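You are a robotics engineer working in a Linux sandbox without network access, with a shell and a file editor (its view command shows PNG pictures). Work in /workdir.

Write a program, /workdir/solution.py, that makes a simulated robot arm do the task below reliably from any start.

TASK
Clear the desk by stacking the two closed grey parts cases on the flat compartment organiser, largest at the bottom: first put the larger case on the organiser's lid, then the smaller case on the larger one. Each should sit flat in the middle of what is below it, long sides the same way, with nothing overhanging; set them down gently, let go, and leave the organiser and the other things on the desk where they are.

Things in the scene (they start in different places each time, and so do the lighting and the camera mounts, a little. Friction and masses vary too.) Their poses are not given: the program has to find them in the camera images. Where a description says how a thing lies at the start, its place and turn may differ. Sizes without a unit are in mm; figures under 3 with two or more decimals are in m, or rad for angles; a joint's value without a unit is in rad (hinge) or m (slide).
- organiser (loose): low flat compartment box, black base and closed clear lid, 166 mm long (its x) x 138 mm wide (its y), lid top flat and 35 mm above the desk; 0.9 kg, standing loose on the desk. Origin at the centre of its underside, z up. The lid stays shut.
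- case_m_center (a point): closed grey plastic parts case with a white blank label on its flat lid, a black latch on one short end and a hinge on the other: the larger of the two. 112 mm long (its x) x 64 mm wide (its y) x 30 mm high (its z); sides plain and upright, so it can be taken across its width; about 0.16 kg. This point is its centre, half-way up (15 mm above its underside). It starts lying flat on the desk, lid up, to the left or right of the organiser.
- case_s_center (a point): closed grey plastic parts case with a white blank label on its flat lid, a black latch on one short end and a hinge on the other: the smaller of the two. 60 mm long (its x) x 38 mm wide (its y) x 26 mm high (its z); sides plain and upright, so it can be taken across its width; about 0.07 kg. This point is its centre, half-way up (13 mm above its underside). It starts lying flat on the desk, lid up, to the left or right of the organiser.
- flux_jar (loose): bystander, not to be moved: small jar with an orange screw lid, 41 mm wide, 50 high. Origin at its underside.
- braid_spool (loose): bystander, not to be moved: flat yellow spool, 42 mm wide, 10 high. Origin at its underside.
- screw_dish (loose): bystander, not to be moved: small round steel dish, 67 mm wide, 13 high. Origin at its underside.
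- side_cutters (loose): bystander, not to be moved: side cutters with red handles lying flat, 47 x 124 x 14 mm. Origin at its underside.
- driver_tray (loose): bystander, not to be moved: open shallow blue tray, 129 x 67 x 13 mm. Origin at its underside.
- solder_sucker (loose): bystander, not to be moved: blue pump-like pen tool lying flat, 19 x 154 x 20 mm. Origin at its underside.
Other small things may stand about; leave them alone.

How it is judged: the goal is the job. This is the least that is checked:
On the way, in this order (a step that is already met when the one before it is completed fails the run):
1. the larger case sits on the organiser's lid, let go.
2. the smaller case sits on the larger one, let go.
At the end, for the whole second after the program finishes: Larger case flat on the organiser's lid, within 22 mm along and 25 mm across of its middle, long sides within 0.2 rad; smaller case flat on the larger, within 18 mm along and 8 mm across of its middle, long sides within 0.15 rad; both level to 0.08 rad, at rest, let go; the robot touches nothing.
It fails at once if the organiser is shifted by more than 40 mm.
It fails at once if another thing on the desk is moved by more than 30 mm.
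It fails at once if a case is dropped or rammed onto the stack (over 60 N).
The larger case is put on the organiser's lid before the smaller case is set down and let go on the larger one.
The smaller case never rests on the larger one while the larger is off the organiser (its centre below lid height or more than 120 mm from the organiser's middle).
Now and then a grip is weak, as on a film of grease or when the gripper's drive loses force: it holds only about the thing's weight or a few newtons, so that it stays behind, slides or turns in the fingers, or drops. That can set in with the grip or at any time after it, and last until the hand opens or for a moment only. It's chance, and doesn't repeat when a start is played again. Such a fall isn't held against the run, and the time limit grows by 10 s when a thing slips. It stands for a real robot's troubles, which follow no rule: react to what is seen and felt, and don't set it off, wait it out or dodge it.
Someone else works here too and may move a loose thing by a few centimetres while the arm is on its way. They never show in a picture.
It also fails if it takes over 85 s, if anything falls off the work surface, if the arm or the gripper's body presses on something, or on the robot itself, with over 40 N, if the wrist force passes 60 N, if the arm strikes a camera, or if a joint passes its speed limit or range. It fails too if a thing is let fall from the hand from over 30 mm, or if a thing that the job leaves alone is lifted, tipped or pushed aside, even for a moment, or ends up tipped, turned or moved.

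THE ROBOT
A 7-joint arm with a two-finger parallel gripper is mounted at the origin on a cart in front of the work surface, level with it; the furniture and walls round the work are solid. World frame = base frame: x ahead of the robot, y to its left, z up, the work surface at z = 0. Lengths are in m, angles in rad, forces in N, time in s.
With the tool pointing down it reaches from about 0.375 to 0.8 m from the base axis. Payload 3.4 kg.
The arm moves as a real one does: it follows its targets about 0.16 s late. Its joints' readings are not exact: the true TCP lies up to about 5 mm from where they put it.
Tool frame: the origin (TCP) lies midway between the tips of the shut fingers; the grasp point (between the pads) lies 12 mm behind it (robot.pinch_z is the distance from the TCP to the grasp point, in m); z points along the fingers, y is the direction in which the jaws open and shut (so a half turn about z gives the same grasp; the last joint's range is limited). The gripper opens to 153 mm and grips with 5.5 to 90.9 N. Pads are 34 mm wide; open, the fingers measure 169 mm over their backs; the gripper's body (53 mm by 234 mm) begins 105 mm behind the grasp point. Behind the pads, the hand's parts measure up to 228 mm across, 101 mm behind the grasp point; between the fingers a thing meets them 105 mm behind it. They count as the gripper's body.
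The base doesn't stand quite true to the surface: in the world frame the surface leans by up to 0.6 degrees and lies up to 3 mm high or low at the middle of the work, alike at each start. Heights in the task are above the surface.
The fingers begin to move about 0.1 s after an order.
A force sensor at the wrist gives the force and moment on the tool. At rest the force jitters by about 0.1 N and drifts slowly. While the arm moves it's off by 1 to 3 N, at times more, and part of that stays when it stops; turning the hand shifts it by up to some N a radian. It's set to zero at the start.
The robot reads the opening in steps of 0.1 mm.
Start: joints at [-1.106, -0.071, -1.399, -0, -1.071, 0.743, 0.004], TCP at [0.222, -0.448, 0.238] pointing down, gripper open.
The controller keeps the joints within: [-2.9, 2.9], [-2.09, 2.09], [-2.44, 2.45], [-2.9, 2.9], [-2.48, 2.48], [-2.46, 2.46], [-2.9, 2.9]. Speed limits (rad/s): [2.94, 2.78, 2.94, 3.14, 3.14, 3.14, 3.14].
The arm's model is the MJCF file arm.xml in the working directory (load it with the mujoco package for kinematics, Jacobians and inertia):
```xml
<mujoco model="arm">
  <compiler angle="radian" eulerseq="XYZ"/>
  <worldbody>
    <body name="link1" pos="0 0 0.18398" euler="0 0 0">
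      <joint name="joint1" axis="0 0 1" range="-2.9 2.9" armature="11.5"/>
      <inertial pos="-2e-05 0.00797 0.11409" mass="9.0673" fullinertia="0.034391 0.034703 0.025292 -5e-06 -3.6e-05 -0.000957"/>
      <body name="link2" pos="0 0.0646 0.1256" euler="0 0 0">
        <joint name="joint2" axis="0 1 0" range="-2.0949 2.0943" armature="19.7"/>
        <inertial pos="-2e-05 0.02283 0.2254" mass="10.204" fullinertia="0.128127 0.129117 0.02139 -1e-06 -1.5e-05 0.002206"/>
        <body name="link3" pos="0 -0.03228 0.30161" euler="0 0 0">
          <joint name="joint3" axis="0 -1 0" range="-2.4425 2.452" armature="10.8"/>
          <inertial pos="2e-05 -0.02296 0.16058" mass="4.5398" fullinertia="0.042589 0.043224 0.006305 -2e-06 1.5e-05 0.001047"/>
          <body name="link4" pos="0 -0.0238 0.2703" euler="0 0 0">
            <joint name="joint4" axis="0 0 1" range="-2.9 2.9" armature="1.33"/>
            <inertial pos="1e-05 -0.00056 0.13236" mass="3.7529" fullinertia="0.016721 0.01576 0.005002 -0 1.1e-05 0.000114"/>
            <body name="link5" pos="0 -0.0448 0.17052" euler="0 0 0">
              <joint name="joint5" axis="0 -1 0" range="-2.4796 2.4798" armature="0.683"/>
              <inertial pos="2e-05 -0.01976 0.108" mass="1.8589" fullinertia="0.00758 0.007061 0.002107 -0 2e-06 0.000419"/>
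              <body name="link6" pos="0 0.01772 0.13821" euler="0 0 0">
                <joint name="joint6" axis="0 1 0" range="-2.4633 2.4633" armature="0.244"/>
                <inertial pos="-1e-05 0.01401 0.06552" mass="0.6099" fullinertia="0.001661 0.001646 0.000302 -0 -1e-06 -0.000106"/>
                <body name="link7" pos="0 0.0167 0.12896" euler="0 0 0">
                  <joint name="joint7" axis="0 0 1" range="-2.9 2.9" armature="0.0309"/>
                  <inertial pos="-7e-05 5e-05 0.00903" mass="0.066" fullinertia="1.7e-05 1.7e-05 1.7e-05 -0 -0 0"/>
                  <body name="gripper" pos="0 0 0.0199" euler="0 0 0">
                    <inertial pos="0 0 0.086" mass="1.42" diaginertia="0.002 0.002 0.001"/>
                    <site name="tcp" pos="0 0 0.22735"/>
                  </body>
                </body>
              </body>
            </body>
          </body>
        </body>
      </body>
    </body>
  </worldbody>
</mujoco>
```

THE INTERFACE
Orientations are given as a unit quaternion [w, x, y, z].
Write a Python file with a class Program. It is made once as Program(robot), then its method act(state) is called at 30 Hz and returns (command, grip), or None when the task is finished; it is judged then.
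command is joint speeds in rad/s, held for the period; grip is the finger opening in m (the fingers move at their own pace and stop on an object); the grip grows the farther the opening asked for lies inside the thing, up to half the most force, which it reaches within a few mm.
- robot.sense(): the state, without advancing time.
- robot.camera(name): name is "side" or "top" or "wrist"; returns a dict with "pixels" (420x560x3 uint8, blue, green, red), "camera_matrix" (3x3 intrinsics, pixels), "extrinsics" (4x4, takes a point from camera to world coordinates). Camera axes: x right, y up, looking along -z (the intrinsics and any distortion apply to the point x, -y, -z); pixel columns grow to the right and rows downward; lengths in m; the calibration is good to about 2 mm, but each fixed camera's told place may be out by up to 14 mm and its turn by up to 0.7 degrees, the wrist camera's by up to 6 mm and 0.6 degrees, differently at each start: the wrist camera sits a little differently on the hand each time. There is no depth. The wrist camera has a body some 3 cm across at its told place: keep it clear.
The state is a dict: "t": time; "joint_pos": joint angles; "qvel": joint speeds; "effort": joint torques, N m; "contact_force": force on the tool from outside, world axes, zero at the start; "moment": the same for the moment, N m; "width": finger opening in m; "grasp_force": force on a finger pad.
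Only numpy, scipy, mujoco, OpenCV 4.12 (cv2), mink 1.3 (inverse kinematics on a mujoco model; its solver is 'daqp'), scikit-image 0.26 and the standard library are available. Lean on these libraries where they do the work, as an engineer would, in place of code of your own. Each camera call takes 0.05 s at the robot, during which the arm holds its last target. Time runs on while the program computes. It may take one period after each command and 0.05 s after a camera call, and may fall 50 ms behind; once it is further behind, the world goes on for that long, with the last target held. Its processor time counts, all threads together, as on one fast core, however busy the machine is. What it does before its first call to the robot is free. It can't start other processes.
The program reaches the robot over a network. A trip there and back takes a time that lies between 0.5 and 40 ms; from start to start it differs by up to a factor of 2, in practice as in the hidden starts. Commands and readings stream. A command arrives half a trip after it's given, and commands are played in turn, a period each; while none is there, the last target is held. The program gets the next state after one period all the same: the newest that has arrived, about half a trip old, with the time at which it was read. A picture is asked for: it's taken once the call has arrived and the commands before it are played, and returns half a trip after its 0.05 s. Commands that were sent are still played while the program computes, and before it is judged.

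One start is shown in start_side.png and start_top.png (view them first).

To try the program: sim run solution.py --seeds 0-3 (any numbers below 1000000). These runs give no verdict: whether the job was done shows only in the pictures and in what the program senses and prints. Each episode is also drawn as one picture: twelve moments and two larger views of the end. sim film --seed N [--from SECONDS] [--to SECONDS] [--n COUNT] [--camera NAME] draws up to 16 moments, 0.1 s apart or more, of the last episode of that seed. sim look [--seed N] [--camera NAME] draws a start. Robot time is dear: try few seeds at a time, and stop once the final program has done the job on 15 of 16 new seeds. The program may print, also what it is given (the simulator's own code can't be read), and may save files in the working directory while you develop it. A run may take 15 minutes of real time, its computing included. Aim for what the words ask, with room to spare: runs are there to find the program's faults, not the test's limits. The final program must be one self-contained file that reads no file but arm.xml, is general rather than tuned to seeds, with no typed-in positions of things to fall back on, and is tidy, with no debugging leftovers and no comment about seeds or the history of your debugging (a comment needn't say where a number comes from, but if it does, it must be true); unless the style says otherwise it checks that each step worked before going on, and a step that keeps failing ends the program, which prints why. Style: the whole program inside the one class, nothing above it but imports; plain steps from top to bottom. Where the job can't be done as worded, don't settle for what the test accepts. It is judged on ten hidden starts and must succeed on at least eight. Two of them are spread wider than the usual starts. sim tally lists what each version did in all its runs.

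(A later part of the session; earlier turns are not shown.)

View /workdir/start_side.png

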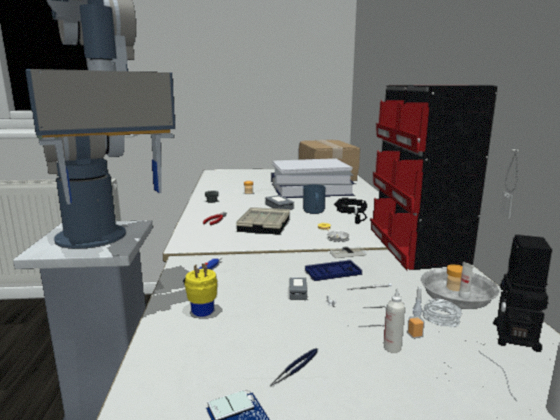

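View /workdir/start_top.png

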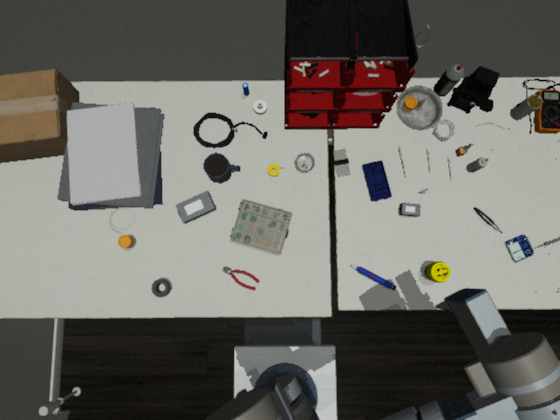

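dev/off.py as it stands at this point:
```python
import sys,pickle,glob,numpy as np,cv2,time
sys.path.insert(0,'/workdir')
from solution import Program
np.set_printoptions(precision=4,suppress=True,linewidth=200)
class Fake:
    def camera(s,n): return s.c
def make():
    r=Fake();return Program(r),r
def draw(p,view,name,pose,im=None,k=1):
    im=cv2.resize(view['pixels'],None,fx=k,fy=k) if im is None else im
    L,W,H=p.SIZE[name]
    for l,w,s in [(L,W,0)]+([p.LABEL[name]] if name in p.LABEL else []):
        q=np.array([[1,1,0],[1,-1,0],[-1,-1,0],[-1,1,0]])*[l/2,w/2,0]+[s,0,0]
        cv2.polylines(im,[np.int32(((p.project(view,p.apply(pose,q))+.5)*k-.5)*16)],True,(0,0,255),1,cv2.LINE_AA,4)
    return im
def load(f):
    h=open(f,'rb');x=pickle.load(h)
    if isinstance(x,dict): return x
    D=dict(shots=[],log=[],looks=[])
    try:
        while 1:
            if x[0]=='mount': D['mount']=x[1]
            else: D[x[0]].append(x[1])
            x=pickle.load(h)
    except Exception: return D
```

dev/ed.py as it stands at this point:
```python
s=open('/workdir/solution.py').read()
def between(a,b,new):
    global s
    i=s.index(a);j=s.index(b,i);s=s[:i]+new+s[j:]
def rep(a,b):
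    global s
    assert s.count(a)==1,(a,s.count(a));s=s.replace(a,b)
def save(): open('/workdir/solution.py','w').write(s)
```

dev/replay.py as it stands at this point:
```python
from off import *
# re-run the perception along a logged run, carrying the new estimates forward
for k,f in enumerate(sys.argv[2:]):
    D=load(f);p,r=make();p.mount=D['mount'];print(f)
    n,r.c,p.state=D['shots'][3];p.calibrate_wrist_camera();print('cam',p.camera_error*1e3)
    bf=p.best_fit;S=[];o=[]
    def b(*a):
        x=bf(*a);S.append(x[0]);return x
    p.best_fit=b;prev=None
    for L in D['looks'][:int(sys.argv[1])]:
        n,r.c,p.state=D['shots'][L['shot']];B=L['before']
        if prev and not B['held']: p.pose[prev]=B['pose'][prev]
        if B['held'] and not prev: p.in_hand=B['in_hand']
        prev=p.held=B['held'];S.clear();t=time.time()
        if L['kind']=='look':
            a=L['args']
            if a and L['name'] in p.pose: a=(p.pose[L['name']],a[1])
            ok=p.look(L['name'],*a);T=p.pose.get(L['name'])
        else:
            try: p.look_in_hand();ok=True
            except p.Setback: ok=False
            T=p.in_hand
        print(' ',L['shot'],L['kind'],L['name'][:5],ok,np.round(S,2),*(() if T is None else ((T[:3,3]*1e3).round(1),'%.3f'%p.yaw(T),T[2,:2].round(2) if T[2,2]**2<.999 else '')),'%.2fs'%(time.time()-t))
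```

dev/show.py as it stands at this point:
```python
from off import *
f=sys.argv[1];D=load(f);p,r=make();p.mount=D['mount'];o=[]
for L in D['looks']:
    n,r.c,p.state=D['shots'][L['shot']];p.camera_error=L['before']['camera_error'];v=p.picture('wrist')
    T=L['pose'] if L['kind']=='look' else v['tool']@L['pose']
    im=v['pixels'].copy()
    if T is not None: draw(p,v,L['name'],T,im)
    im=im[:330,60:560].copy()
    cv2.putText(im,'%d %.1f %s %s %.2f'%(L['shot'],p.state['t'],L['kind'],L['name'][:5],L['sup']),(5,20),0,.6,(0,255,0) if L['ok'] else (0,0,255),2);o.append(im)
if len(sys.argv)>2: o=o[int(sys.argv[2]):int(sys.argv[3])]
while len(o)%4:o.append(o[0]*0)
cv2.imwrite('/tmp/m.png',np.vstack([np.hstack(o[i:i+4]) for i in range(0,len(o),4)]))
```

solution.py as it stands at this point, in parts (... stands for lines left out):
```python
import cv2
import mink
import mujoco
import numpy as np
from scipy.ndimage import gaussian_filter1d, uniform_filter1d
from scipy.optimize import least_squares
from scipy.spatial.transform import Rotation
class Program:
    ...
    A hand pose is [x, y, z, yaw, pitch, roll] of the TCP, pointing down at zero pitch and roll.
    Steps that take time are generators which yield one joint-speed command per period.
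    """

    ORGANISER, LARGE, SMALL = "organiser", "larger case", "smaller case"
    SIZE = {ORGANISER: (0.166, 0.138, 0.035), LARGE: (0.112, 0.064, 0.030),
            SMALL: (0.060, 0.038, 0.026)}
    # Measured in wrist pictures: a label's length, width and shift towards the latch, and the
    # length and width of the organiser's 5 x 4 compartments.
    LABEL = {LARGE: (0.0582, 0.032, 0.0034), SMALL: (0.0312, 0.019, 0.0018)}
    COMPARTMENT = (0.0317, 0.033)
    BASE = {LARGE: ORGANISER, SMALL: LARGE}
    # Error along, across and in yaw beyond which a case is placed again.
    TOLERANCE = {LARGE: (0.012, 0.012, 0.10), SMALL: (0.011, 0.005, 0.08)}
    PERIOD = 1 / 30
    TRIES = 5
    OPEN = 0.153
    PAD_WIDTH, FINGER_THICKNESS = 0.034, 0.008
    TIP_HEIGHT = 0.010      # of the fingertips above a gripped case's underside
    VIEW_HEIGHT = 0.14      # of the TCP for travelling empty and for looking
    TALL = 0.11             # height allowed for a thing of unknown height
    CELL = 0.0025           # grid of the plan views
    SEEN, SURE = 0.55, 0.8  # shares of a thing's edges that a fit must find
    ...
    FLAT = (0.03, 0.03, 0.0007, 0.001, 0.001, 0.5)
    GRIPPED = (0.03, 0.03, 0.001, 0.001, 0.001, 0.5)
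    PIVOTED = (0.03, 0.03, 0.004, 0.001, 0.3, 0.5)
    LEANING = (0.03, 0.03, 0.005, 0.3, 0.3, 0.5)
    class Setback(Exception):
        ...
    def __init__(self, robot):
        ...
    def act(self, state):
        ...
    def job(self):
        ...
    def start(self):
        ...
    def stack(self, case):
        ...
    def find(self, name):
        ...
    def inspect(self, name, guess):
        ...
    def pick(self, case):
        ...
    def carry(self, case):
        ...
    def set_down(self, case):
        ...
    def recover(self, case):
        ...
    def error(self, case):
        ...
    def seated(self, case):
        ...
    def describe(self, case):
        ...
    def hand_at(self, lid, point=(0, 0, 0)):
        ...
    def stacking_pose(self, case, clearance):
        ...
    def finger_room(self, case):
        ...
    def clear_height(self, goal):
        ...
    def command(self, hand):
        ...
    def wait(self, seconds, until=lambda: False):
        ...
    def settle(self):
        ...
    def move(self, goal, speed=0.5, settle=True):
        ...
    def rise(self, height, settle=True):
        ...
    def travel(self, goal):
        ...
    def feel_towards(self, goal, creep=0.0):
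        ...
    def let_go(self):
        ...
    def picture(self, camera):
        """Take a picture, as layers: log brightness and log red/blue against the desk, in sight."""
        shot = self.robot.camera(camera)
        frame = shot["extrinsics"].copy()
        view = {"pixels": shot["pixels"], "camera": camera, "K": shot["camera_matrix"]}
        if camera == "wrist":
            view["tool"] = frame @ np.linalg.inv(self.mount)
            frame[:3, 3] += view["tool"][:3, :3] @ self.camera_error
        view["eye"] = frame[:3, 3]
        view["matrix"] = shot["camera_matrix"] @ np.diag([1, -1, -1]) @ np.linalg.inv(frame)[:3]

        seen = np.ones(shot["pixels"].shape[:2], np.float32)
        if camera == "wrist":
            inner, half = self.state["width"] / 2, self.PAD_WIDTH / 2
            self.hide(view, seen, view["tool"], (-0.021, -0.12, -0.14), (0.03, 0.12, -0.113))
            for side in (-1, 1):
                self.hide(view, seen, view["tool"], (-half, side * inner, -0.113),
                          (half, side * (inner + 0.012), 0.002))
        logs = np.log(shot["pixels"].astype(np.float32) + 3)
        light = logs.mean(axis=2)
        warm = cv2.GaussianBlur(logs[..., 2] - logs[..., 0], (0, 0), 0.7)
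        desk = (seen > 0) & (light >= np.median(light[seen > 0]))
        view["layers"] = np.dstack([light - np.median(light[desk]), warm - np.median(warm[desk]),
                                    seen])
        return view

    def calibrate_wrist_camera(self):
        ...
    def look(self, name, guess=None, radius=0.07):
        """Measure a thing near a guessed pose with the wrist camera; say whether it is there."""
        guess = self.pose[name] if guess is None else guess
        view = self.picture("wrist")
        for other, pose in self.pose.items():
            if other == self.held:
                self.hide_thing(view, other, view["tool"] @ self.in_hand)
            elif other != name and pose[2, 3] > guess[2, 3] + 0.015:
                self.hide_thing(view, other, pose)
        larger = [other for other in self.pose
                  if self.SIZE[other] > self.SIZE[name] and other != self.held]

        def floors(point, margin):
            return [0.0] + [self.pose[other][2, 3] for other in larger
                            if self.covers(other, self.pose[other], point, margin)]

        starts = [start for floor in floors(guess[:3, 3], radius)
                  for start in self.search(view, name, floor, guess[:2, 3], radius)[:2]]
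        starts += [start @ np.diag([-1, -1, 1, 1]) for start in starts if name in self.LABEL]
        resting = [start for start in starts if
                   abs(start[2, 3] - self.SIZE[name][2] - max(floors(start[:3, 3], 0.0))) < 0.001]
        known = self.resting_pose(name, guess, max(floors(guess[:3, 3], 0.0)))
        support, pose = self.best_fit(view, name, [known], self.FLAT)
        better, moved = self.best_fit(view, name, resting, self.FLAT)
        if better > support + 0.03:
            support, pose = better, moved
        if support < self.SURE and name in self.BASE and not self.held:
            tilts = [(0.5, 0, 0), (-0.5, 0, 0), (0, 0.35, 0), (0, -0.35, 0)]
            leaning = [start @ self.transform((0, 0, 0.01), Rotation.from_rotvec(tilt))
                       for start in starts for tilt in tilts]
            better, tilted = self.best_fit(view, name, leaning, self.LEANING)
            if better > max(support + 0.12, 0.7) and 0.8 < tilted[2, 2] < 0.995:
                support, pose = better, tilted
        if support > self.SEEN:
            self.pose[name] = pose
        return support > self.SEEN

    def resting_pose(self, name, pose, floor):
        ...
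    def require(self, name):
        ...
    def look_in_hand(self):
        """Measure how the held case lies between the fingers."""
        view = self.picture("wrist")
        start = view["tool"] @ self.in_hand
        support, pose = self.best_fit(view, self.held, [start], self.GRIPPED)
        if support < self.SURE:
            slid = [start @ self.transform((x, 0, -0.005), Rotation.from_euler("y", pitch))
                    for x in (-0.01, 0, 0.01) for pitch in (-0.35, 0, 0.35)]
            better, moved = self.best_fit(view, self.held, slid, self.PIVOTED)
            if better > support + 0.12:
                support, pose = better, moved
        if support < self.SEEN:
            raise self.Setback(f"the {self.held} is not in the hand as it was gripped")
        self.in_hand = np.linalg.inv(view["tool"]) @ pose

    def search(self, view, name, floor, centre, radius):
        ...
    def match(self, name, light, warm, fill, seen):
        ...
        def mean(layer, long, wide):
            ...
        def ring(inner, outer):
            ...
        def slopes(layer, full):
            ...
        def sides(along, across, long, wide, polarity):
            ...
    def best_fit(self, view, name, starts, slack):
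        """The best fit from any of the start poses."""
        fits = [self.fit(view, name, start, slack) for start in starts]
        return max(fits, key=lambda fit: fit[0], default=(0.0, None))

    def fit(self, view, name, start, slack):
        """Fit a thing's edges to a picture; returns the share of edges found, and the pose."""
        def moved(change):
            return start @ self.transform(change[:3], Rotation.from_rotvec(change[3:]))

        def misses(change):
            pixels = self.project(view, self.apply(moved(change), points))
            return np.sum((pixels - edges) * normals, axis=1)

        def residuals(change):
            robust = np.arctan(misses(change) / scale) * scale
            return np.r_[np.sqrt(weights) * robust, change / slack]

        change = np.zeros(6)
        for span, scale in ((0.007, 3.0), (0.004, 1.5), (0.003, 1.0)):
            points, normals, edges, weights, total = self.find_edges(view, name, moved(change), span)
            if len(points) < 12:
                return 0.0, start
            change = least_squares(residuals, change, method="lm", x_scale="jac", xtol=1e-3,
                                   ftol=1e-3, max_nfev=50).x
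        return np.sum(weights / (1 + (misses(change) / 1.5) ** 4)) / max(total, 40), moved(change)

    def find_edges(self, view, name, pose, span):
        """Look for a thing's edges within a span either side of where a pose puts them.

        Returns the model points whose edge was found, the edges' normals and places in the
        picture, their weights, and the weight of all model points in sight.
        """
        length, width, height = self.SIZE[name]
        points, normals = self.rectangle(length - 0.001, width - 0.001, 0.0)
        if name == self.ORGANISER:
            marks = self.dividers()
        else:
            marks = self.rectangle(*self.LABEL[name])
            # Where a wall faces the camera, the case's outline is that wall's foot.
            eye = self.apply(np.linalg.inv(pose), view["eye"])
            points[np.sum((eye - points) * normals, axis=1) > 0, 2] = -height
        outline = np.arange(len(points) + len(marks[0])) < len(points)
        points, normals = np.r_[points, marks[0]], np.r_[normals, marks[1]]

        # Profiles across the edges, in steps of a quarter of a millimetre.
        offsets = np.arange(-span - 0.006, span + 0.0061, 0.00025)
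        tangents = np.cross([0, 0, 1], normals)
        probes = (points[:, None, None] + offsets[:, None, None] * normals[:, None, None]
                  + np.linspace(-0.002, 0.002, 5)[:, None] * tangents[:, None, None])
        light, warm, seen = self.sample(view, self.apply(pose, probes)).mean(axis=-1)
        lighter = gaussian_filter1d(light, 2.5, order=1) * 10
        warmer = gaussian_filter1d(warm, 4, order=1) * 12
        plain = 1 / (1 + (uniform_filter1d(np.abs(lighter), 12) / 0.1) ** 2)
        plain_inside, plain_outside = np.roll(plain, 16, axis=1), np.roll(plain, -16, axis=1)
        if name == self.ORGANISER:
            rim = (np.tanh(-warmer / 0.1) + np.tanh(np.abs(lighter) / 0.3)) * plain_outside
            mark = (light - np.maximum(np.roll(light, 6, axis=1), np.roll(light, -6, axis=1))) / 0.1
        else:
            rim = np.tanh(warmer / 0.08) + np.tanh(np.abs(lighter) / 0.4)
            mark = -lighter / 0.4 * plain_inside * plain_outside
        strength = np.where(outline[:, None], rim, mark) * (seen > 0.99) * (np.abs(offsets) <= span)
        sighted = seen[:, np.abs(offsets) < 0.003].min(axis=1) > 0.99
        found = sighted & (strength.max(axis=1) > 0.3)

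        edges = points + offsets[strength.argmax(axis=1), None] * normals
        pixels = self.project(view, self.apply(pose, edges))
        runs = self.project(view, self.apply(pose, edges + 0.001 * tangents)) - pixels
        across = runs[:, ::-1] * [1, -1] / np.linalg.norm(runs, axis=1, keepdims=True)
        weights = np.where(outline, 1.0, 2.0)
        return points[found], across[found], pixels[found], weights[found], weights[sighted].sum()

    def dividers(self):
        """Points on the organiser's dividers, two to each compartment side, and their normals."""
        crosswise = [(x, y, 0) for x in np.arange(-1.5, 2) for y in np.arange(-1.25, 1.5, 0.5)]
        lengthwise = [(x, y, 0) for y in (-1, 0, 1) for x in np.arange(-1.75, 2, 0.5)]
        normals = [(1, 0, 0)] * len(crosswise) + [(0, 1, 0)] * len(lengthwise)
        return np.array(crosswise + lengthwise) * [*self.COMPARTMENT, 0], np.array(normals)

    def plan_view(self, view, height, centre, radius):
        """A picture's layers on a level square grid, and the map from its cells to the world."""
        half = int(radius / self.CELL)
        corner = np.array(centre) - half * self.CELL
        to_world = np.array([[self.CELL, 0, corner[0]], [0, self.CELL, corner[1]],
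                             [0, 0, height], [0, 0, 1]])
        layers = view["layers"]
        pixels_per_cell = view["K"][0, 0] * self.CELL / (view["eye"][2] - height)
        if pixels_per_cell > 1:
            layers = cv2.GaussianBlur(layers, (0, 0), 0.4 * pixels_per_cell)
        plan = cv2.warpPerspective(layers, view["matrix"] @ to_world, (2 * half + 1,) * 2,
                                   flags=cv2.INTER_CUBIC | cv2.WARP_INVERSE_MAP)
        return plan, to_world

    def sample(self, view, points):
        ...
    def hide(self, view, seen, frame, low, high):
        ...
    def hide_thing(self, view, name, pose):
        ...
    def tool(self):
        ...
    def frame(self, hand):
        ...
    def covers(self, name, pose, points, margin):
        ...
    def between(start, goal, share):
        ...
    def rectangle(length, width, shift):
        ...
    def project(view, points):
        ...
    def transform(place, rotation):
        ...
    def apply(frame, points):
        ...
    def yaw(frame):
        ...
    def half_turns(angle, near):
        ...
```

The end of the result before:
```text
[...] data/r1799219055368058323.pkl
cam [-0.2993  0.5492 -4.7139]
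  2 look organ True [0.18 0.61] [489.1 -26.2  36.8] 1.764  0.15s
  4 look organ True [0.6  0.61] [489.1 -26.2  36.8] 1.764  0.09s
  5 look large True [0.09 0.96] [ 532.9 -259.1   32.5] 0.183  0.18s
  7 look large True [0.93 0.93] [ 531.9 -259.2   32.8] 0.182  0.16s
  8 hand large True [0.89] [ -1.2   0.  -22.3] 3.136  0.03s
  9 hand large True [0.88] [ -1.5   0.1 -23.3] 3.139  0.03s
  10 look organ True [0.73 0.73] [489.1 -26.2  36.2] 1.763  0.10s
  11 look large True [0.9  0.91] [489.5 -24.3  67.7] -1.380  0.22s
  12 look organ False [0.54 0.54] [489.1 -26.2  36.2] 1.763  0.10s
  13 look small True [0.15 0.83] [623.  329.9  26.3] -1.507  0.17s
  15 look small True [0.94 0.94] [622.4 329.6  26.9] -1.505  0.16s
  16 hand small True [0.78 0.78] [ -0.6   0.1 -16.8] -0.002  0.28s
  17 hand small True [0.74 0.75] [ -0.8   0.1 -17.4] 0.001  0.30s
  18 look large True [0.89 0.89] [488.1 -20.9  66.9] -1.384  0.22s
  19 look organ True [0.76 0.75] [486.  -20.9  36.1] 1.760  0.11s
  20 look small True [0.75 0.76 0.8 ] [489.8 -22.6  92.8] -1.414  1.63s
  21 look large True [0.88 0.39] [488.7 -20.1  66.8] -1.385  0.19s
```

```bash
cd /workdir; cat > dev/resid.py <<'E'
from off import *
o=[]
for f in sorted(glob.glob('data/r*')):
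    D=load(f);p,r=make();p.mount=D['mount']
    n,r.c,p.state=D['shots'][3];p.calibrate_wrist_camera()
    for j in (1,3,4,11):
        L=D['looks'][j] if 'r1799219055268' not in f else D['looks'][{1:1,3:3,4:12,11:22}[j]]
        n,r.c,p.state=D['shots'][L['shot']];v=p.picture('wrist');name=L['name']
        T=L['pose'] if L['kind']=='look' else v['tool']@L['pose']
        s,T=p.best_fit(v,name,[T,T@np.diag([-1,-1,1,1])],(.03,.03,.01,.001,.001,.5))
        pts,nr,px,w,tot=p.find_edges(v,name,T,.003)
        k=2.5;im=cv2.resize(v['pixels'],None,fx=k,fy=k,interpolation=cv2.INTER_CUBIC)
        q=p.project(v,p.apply(T,pts));m=np.sum((q-px)*nr,1)
        for a,b,e in zip(q,px,m):
            cv2.circle(im,tuple(np.int32((b+.5)*k)),2,(0,255,0) if abs(e)<1.2 else (0,0,255),-1)
        c=np.int32(p.project(v,T[:3,3])*k);im=cv2.getRectSubPix(im,(500,500),(float(c[0]),float(c[1])))
        cv2.putText(im,'%.2f z %.1f'%(s,T[2,3]*1e3 if L['kind']=='look' else (np.linalg.inv(v['tool'])@T)[2,3]*1e3),(5,20),0,.7,(255,0,0),2);o.append(im)
        if name=='organiser':
            mm=m*(v['eye'][2]-T[2,3])/340*1e3
            print([ (round(x*1e3),round(np.median(mm[(w==2)&(abs(pts[:,ax]-x)<1e-6)]),1)) for ax,xs in((0,np.arange(-1.5,2)*.0317),(1,np.array([-1,0,1])*.033)) for x in xs])
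cv2.imwrite('/tmp/m.png',np.vstack([np.hstack(o[i:i+4]) for i in range(0,16,4)]))
E
python dev/resid.py
```

View /tmp/m.png

```text
[(-48, np.float64(0.3)), (-16, np.float64(0.2)), (16, np.float64(-0.4)), (48, np.float64(0.3)), (-33, np.float64(0.0)), (0, np.float64(0.2)), (33, np.float64(0.2))]
[(-48, np.float64(-0.1)), (-16, np.float64(0.5)), (16, np.float64(0.0)), (48, np.float64(-0.3)), (-33, np.float64(2.1)), (0, np.float64(-0.5)), (33, np.float64(0.0))]
[(-48, np.float64(0.1)), (-16, np.float64(0.1)), (16, np.float64(0.0)), (48, np.float64(-0.3)), (-33, np.float64(-1.1)), (0, np.float64(0.2)), (33, np.float64(0.9))]
[(-48, np.float64(0.0)), (-16, np.float64(0.0)), (16, np.float64(-0.1)), (48, np.float64(0.0)), (-33, np.float64(-1.7)), (0, np.float64(-0.1)), (33, np.float64(0.7))]
[(-48, np.float64(0.1)), (-16, np.float64(0.0)), (16, np.float64(-0.2)), (48, np.float64(-0.2)), (-33, np.float64(-0.5)), (0, np.float64(-0.1)), (33, np.float64(1.2))]
```

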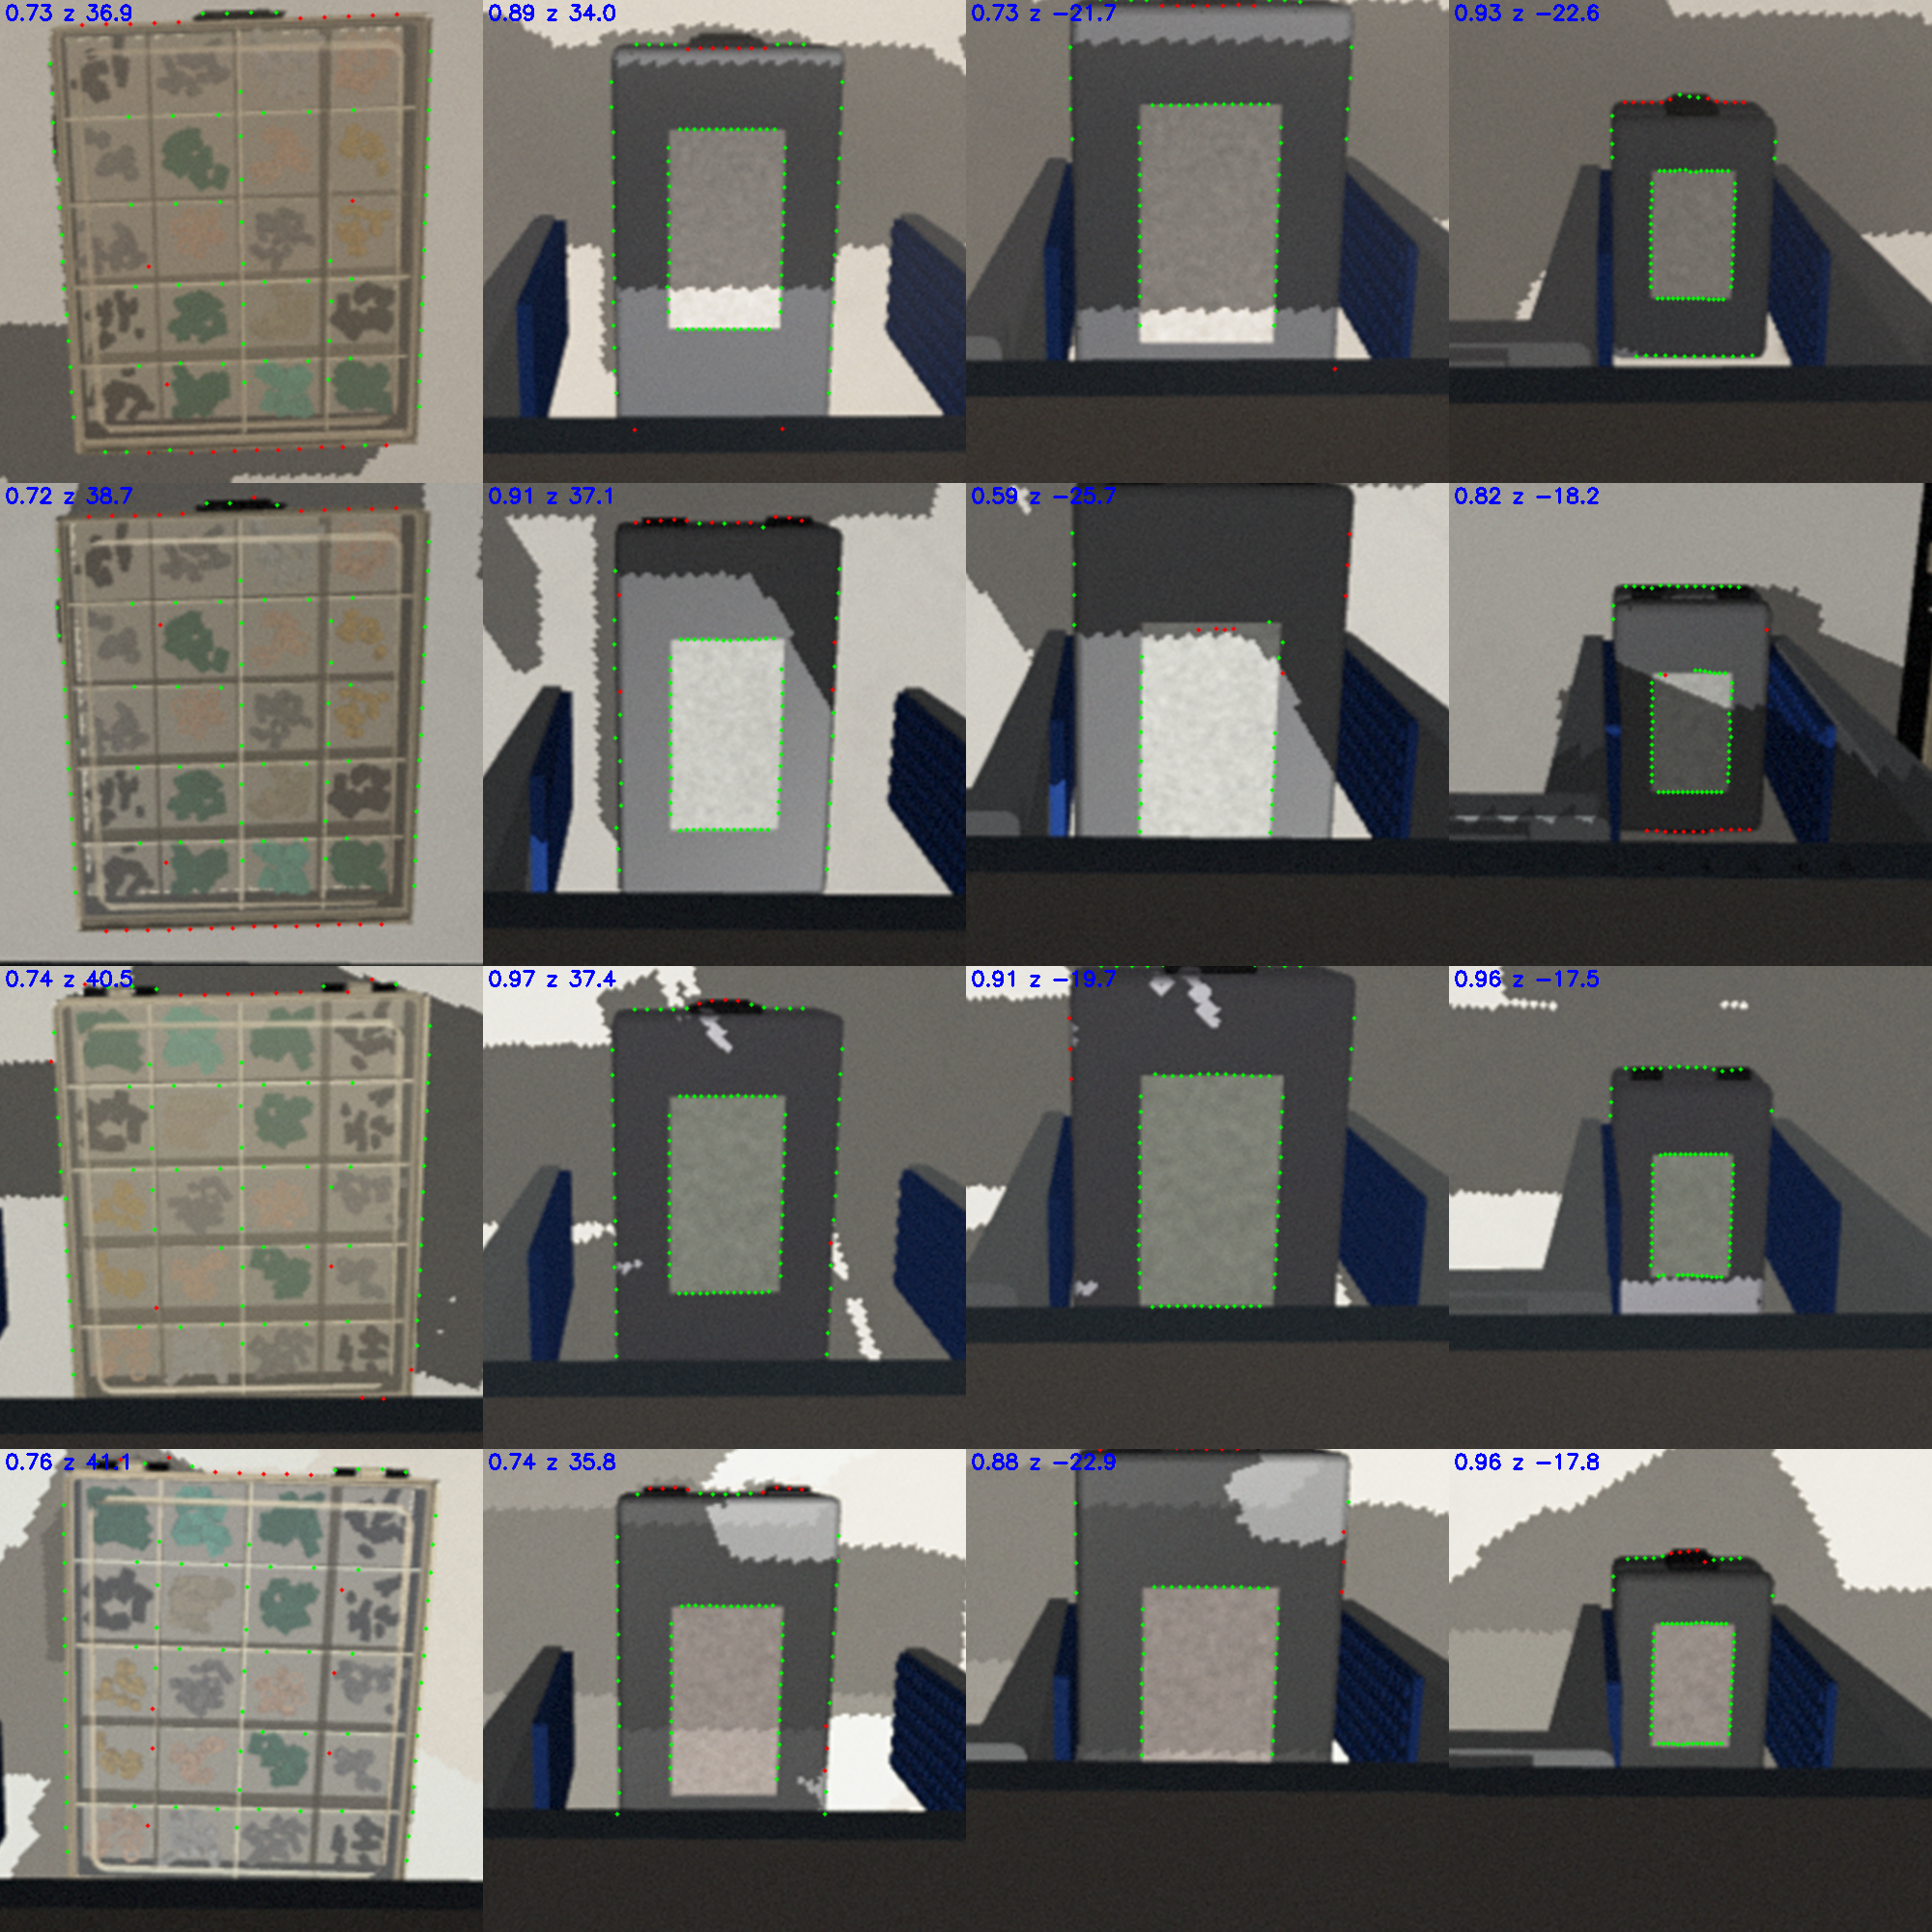

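```bash
cd /workdir; python - <<'E'
import sys; sys.path.insert(0,'dev')
from ed import *
between("    # Measured in wrist","    BASE = {",'''    # Measured in wrist pictures: the length and width of a label or of one of the organiser's
    # 5 x 4 compartments, and how far the label or the compartments sit towards the latch.
    LABEL = {LARGE: (0.0586, 0.0324, 0.0034), SMALL: (0.0312, 0.019, 0.0018)}
    COMPARTMENT = (0.0319, 0.033, 0.0018)
''')
between("    def dividers","    def plan_view",'''    def dividers(self):
        """Points on the organiser's bright dividers, and their normals."""
        length, width, shift = self.COMPARTMENT
        crosswise = [(x, y, 0) for x in np.arange(-1.5, 2) for y in np.arange(-1.25, 1.5, 0.5)]
        middle = [(x, 0, 0) for x in np.arange(-1.875, 2, 0.25)]
        normals = [(1, 0, 0)] * len(crosswise) + [(0, 1, 0)] * len(middle)
        return np.array(crosswise + middle) * [length, width, 0] + [shift, 0, 0], np.array(normals)

''')
rep(" for start in starts if name in self.LABEL]"," for start in starts]")
rep("(-0.021, -0.12, -0.14)","(-0.024, -0.12, -0.14)")
rep("np.abs(offsets) < 0.003].min","np.abs(offsets) < 0.004].min")
rep("            return np.sum((pixels - edges) * normals, axis=1)","            return np.sum((pixels - edges) * normals, axis=1) * millimetres")
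rep("        change = np.zeros(6)\n","        millimetres = 1000 * np.linalg.norm(view[\"eye\"] - start[:3, 3]) / view[\"focal\"]\n        change = np.zeros(6)\n")
rep('"K": shot["camera_matrix"]}','"focal": shot["camera_matrix"][0, 0]}')
rep('view["K"][0, 0]','view["focal"]')
rep("""        if support < self.SEEN:
            raise self.Setback(f"the {self.held} is not in""","""        if support < 0.4:
            raise self.Setback(f"the {self.held} is not in""")
rep("for start in starts for tilt in tilts]\n            better","for start in resting or starts for tilt in tilts]\n            better")
rep("if support < self.SURE and name in self.BASE and not self.held:","if support < 0.7 and name in self.BASE and not self.held:")
rep("if support < self.SURE:","if support < 0.7:")
save()
E
python dev/replay.py 30 data/r* | cut -c1-100
```

```text
data/r1799218752381129022.pkl
cam [-4.3187 -2.7207  3.3849]
  2 look organ True [0.72 0.92] [408.6 135.5  35.6] -0.232  0.17s
  4 look organ True [0.92 0.92] [408.7 135.5  35.5] -0.233  0.11s
  5 look large True [0.11 0.95] [ 519.7 -305.8   31.3] 1.199  0.17s
  7 look large True [0.97 0.97] [ 518.9 -305.3   31.4] 1.198  0.15s
  8 hand large True [0.76] [ -5.1   1.1 -21. ] -3.140 [ 0.04 -0.  ] 0.03s
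  9 hand large True [0.76] [ -5.2   1.1 -20.9] 3.140 [ 0.04 -0.  ] 0.03s
  10 look organ True [0.94 0.94] [408.2 135.6  35.3] -0.232  0.12s
  11 look large True [0.94 0.94] [410.6 135.9  65.3] -0.232  0.18s
  12 look organ True [0.92 0.93] [409.1 135.   35.6] -0.232  0.11s
  13 look small True [0.12 0.95] [410.3 400.4  26.1] 1.144  0.17s
  15 look small True [0.99 0.99] [409.9 399.8  25.6] 1.145  0.15s
  16 hand small True [0.99] [ -6.    0.7 -19.5] 3.140  0.03s
  17 hand small True [0.89] [ -6.2   0.7 -20.1] -3.122  0.03s
  18 look large True [0.98 0.98] [410.2 136.   65.7] -0.232  0.18s
  19 look small True [0.85 0.85] [413.2 137.6  91.6] -0.220  0.19s
  20 look large True [0.93 0.93] [410.3 136.2  65.6] -0.233  0.18s
data/r1799219055088943449.pkl
cam [-5.4733  1.8263 -0.8309]
  2 look organ True [0.75 0.91] [477.3  82.6  36.2] -1.199  0.19s
  4 look organ True [0.91 0.92] [477.3  82.6  36.1] -1.199  0.11s
  5 look large True [0.34 0.92] [ 458.7 -309.3   31.2] 1.007  0.18s
  7 look large True [0.9  0.89] [ 458.4 -308.9   31.9] 1.015  0.15s
  8 hand large True [0.63 0.69] [ -2.4  -0.2 -20.7] -0.004  0.28s
  9 hand large True [0.88] [ -0.6  -0.2 -21.6] -0.002  0.04s
  10 look organ True [0.88 0.89] [476.6  82.9  35.8] -1.193  0.12s
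  11 look large True [0.92 0.92] [476.8  83.3  66.9] 1.950  0.22s
  12 look organ True [0.91 0.92] [476.7  82.6  36.4] -1.201  0.12s
  13 look small True [0.76 0.9 ] [427.8 233.8  26.3] -2.739  0.17s
  15 look small True [0.95 0.95] [427.  233.6  26.6] -2.746  0.15s
  16 hand small True [0.9] [ -0.3   0.2 -17. ] -0.003  0.03s
  17 hand small True [0.92] [ -0.5   0.4 -17.7] 0.003  0.04s
  18 look large True [0.92 0.91] [475.5  85.9  66.8] 1.939  0.19s
  19 look organ True [0.71 0.78] [474.6  85.5  36.5] 1.944  0.13s
  20 look small True [0.91 0.93] [477.2  86.5  93.3] 1.954  0.24s
  21 look large True [0.89 0.38] [476.6  85.1  67.6] 1.944  0.20s
  23 look small True [0.89 0.91] [476.6  86.4  93.9] 1.947  0.19s
  24 look large True [0.88 0.3 ] [477.3  85.5  67. ] 1.948  0.23s
  25 look organ True [0.63 0.63] [475.5  87.   36.6] 1.944  0.13s
data/r1799219055252817709.pkl
cam [-1.541  0.181  1.903]
  2 look organ True [0.47 0.86] [424.3  70.1  36.5] -1.123  0.21s
  4 look organ True [0.86 0.86] [424.3  70.   36.5] -1.124  0.12s
  5 look large True [0.05 0.97] [ 511.5 -278.2   31.6] -0.864  0.18s
  7 look large True [0.95 0.95] [ 511.4 -278.7   32.4] -0.864  0.16s
  8 hand large True [0.97] [ -0.   -0.7 -20.7] 3.140  0.03s
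  9 hand large True [0.97] [ -0.1  -0.7 -21.1] 3.139  0.03s
  10 look organ True [0.72 0.77] [425.2  68.6  35.2] 2.017  0.12s
  11 look large True [0.91 0.91] [425.8  70.9  66.3] -1.129  0.22s
  12 look organ True [0.62 0.72] [423.9  70.1  36.4] -1.126  0.12s
  13 look small True [0.28 0.94] [360.8 408.8  26.7] 2.437  0.16s
  15 look small True [0.93 0.93] [360.4 407.7  26.4] 2.439  0.16s
  16 hand small True [0.97] [ -0.8  -0.5 -16.7] 0.000  0.03s
  17 hand small True [0.9] [ -0.8  -0.3 -17.9] 0.005  0.03s
  18 look large True [0.99 0.99] [425.9  70.6  66.6] -1.131  0.19s
  19 look organ True [0.72 0.71] [424.1  70.5  36.2] -1.120  0.12s
  20 look small True [0.73 0.74] [426.5  71.7  92.8] 2.006  0.23s
  21 look large True [0.92 0.52] [426.2  71.6  66.3] -1.126  0.20s
  23 look small True [0.89 0.89] [426.   71.7  93.1] 2.018  0.20s
  24 look large True [0.89 0.58] [426.   71.   66.2] -1.123  0.22s
  25 look organ True [0.63 0.62] [425.2  71.1  36.8] -1.111  0.12s
  27 look large True [0.74 0.73] [425.1  70.6  66.7] -1.120  0.19s
  28 look large True [0.75 0.47] [425.5  71.1  66.7] -1.123  0.22s
  29 look organ True [0.54 0.59] [427.6  69.1  35.4] 1.981  0.12s
  31 look large False [0.54 0.55 0.67] [425.5  71.1  66.7] -1.123  0.63s
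  32 look large True [0.61 0.6  0.68] [425.1  70.7  65.4] -1.129  0.61s
  34 look large True [0.74 0.74] [424.1  71.1  65.3] -1.127  0.20s
  35 look large True [0.93 0.49] [425.7  71.   65.4] -1.122  0.24s
  36 look organ True [0.52 0.65] [425.6  70.9  37. ] -1.116  0.13s
  37 look small True [0.84 0.83] [426.7  72.1  92.1] 2.016  0.23s
  38 look large True [0.94 0.49] [426.3  71.5  66.9] -1.129  0.19s
data/r1799219055268202189.pkl
cam [ 2.6995  1.999  -4.4694]
  2 look organ True [0.86 0.86] [434.8 114.2  36.5] 2.323  0.21s
  4 look organ True [0.87 0.87] [434.8 114.3  36.5] 2.323  0.12s
  5 look large True [0.94 0.94] [523.9 321.9  30.9] 2.781  0.18s
  7 look large True [0.91 0.93] [523.3 321.4  30.8] 2.780  0.16s
  8 look large True [0.92 0.92] [523.9 321.8  30.9] 2.779  0.16s
  10 look large True [0.91 0.93] [523.2 321.4  30.8] 2.780  0.16s
  11 look large True [0.92 0.92] [523.8 321.8  30.9] 2.779  0.16s
  13 look large True [0.91 0.93] [523.3 321.4  30.8] 2.779  0.16s
  14 look large True [0.92 0.91] [523.8 321.8  30.9] 2.781  0.16s
  16 look large True [0.9  0.93] [523.2 321.4  30.8] 2.781  0.16s
  17 look large True [0.91 0.91] [523.8 321.8  30.9] 2.780  0.16s
  19 look large True [0.91 0.92] [523.3 321.4  30.8] 2.781  0.17s
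  20 hand large True [0.89] [ -0.2  -0.2 -20.5] -0.008  0.03s
  21 hand large True [0.91] [ -0.2  -0.1 -20.7] 0.005  0.03s
  22 look organ True [0.74 0.74] [434.4 115.2  35.7] 2.321  0.12s
  23 look large True [0.96 0.96] [437.  120.7  67.1] 2.329  0.22s
  24 look organ True [0.72 0.72] [434.6 114.6  36. ] 2.336  0.12s
  25 look small False [0.2  0.39 0.46] 0.65s
  26 look small True [0.86 0.95] [ 560.4 -297.4   27.3] -1.012  0.18s
  28 look small True [0.97 0.97] [ 559.1 -296.9   27.9] -1.011  0.16s
  29 look small True [0.97 0.97] [ 559.4 -297.5   27.3] -1.025  0.18s
  31 look small True [0.96 0.96] [ 558.5 -297.    27.9] -1.017  0.16s
  32 hand small True [0.98] [ -0.4  -0.7 -16.9] -3.135  0.03s
  33 hand small True [0.8] [ -0.4  -0.6 -17.7] -3.129  0.03s
  34 look large True [0.91 0.44] [436.8 120.6  66.7] 2.318  0.19s
  35 look large True [0.92 0.92] [437.  120.7  67.2] 2.328  0.21s
  36 look small True [0.96 0.96] [ 559.  -297.7   27.2] -1.029  0.18s
  38 look small True [0.97 0.97] [ 558.  -297.2   27.9] -1.027  0.15s
  39 hand small True [0.98] [ -0.3  -0.7 -16.8] -3.135  0.03s
  40 hand small True [0.91] [ -0.9  -0.7 -17.5] 3.141  0.03s
data/r1799219055368058323.pkl
cam [-0.2993  0.5492 -4.7139]
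  2 look organ True [0.24 0.95] [470.7  66.6  35.6] 1.768  0.21s
  4 look organ True [0.95 0.89] [470.7  66.6  35.7] 1.769  0.17s
  5 look large True [0.09 0.97] [ 532.9 -259.2   32. ] 0.183  0.19s
  7 look large True [0.98 0.98] [ 531.9 -259.4   31.9] 0.183  0.17s
  8 hand large True [0.95] [ -0.7  -0.2 -20.7] 3.136  0.03s
  9 hand large True [0.96] [ -0.7  -0.3 -21. ] 3.137  0.03s
  10 look organ True [0.   0.59] [483.4   4.2  35.6] 1.755  0.11s
  11 look large True [0.91 0.92] [489.3 -24.1  66.5] -1.381  0.23s
  12 look organ True [0.59 0.72] [489.5 -28.3  36. ] 1.764  0.17s
  13 look small True [0.14 0.83] [623.  329.9  26.3] -1.506  0.17s
  15 look small True [0.97 0.97] [622.5 329.5  26.5] -1.505  0.16s
  16 hand small True [1.] [ -0.5   0.  -16.5] -0.004  0.03s
  17 hand small True [0.96] [ -0.6  -0.  -16.7] 0.003  0.03s
  18 look large True [0.9 0.9] [488.1 -21.   66.4] -1.387  0.20s
  19 look organ True [0.73 0.74] [487.  -20.9  36.2] 1.772  0.13s
  20 look small True [0.8 0.8] [489.9 -22.7  92.2] -1.412  0.25s
  21 look large True [0.88 0.44] [488.6 -20.1  66.9] -1.384  0.19s
```

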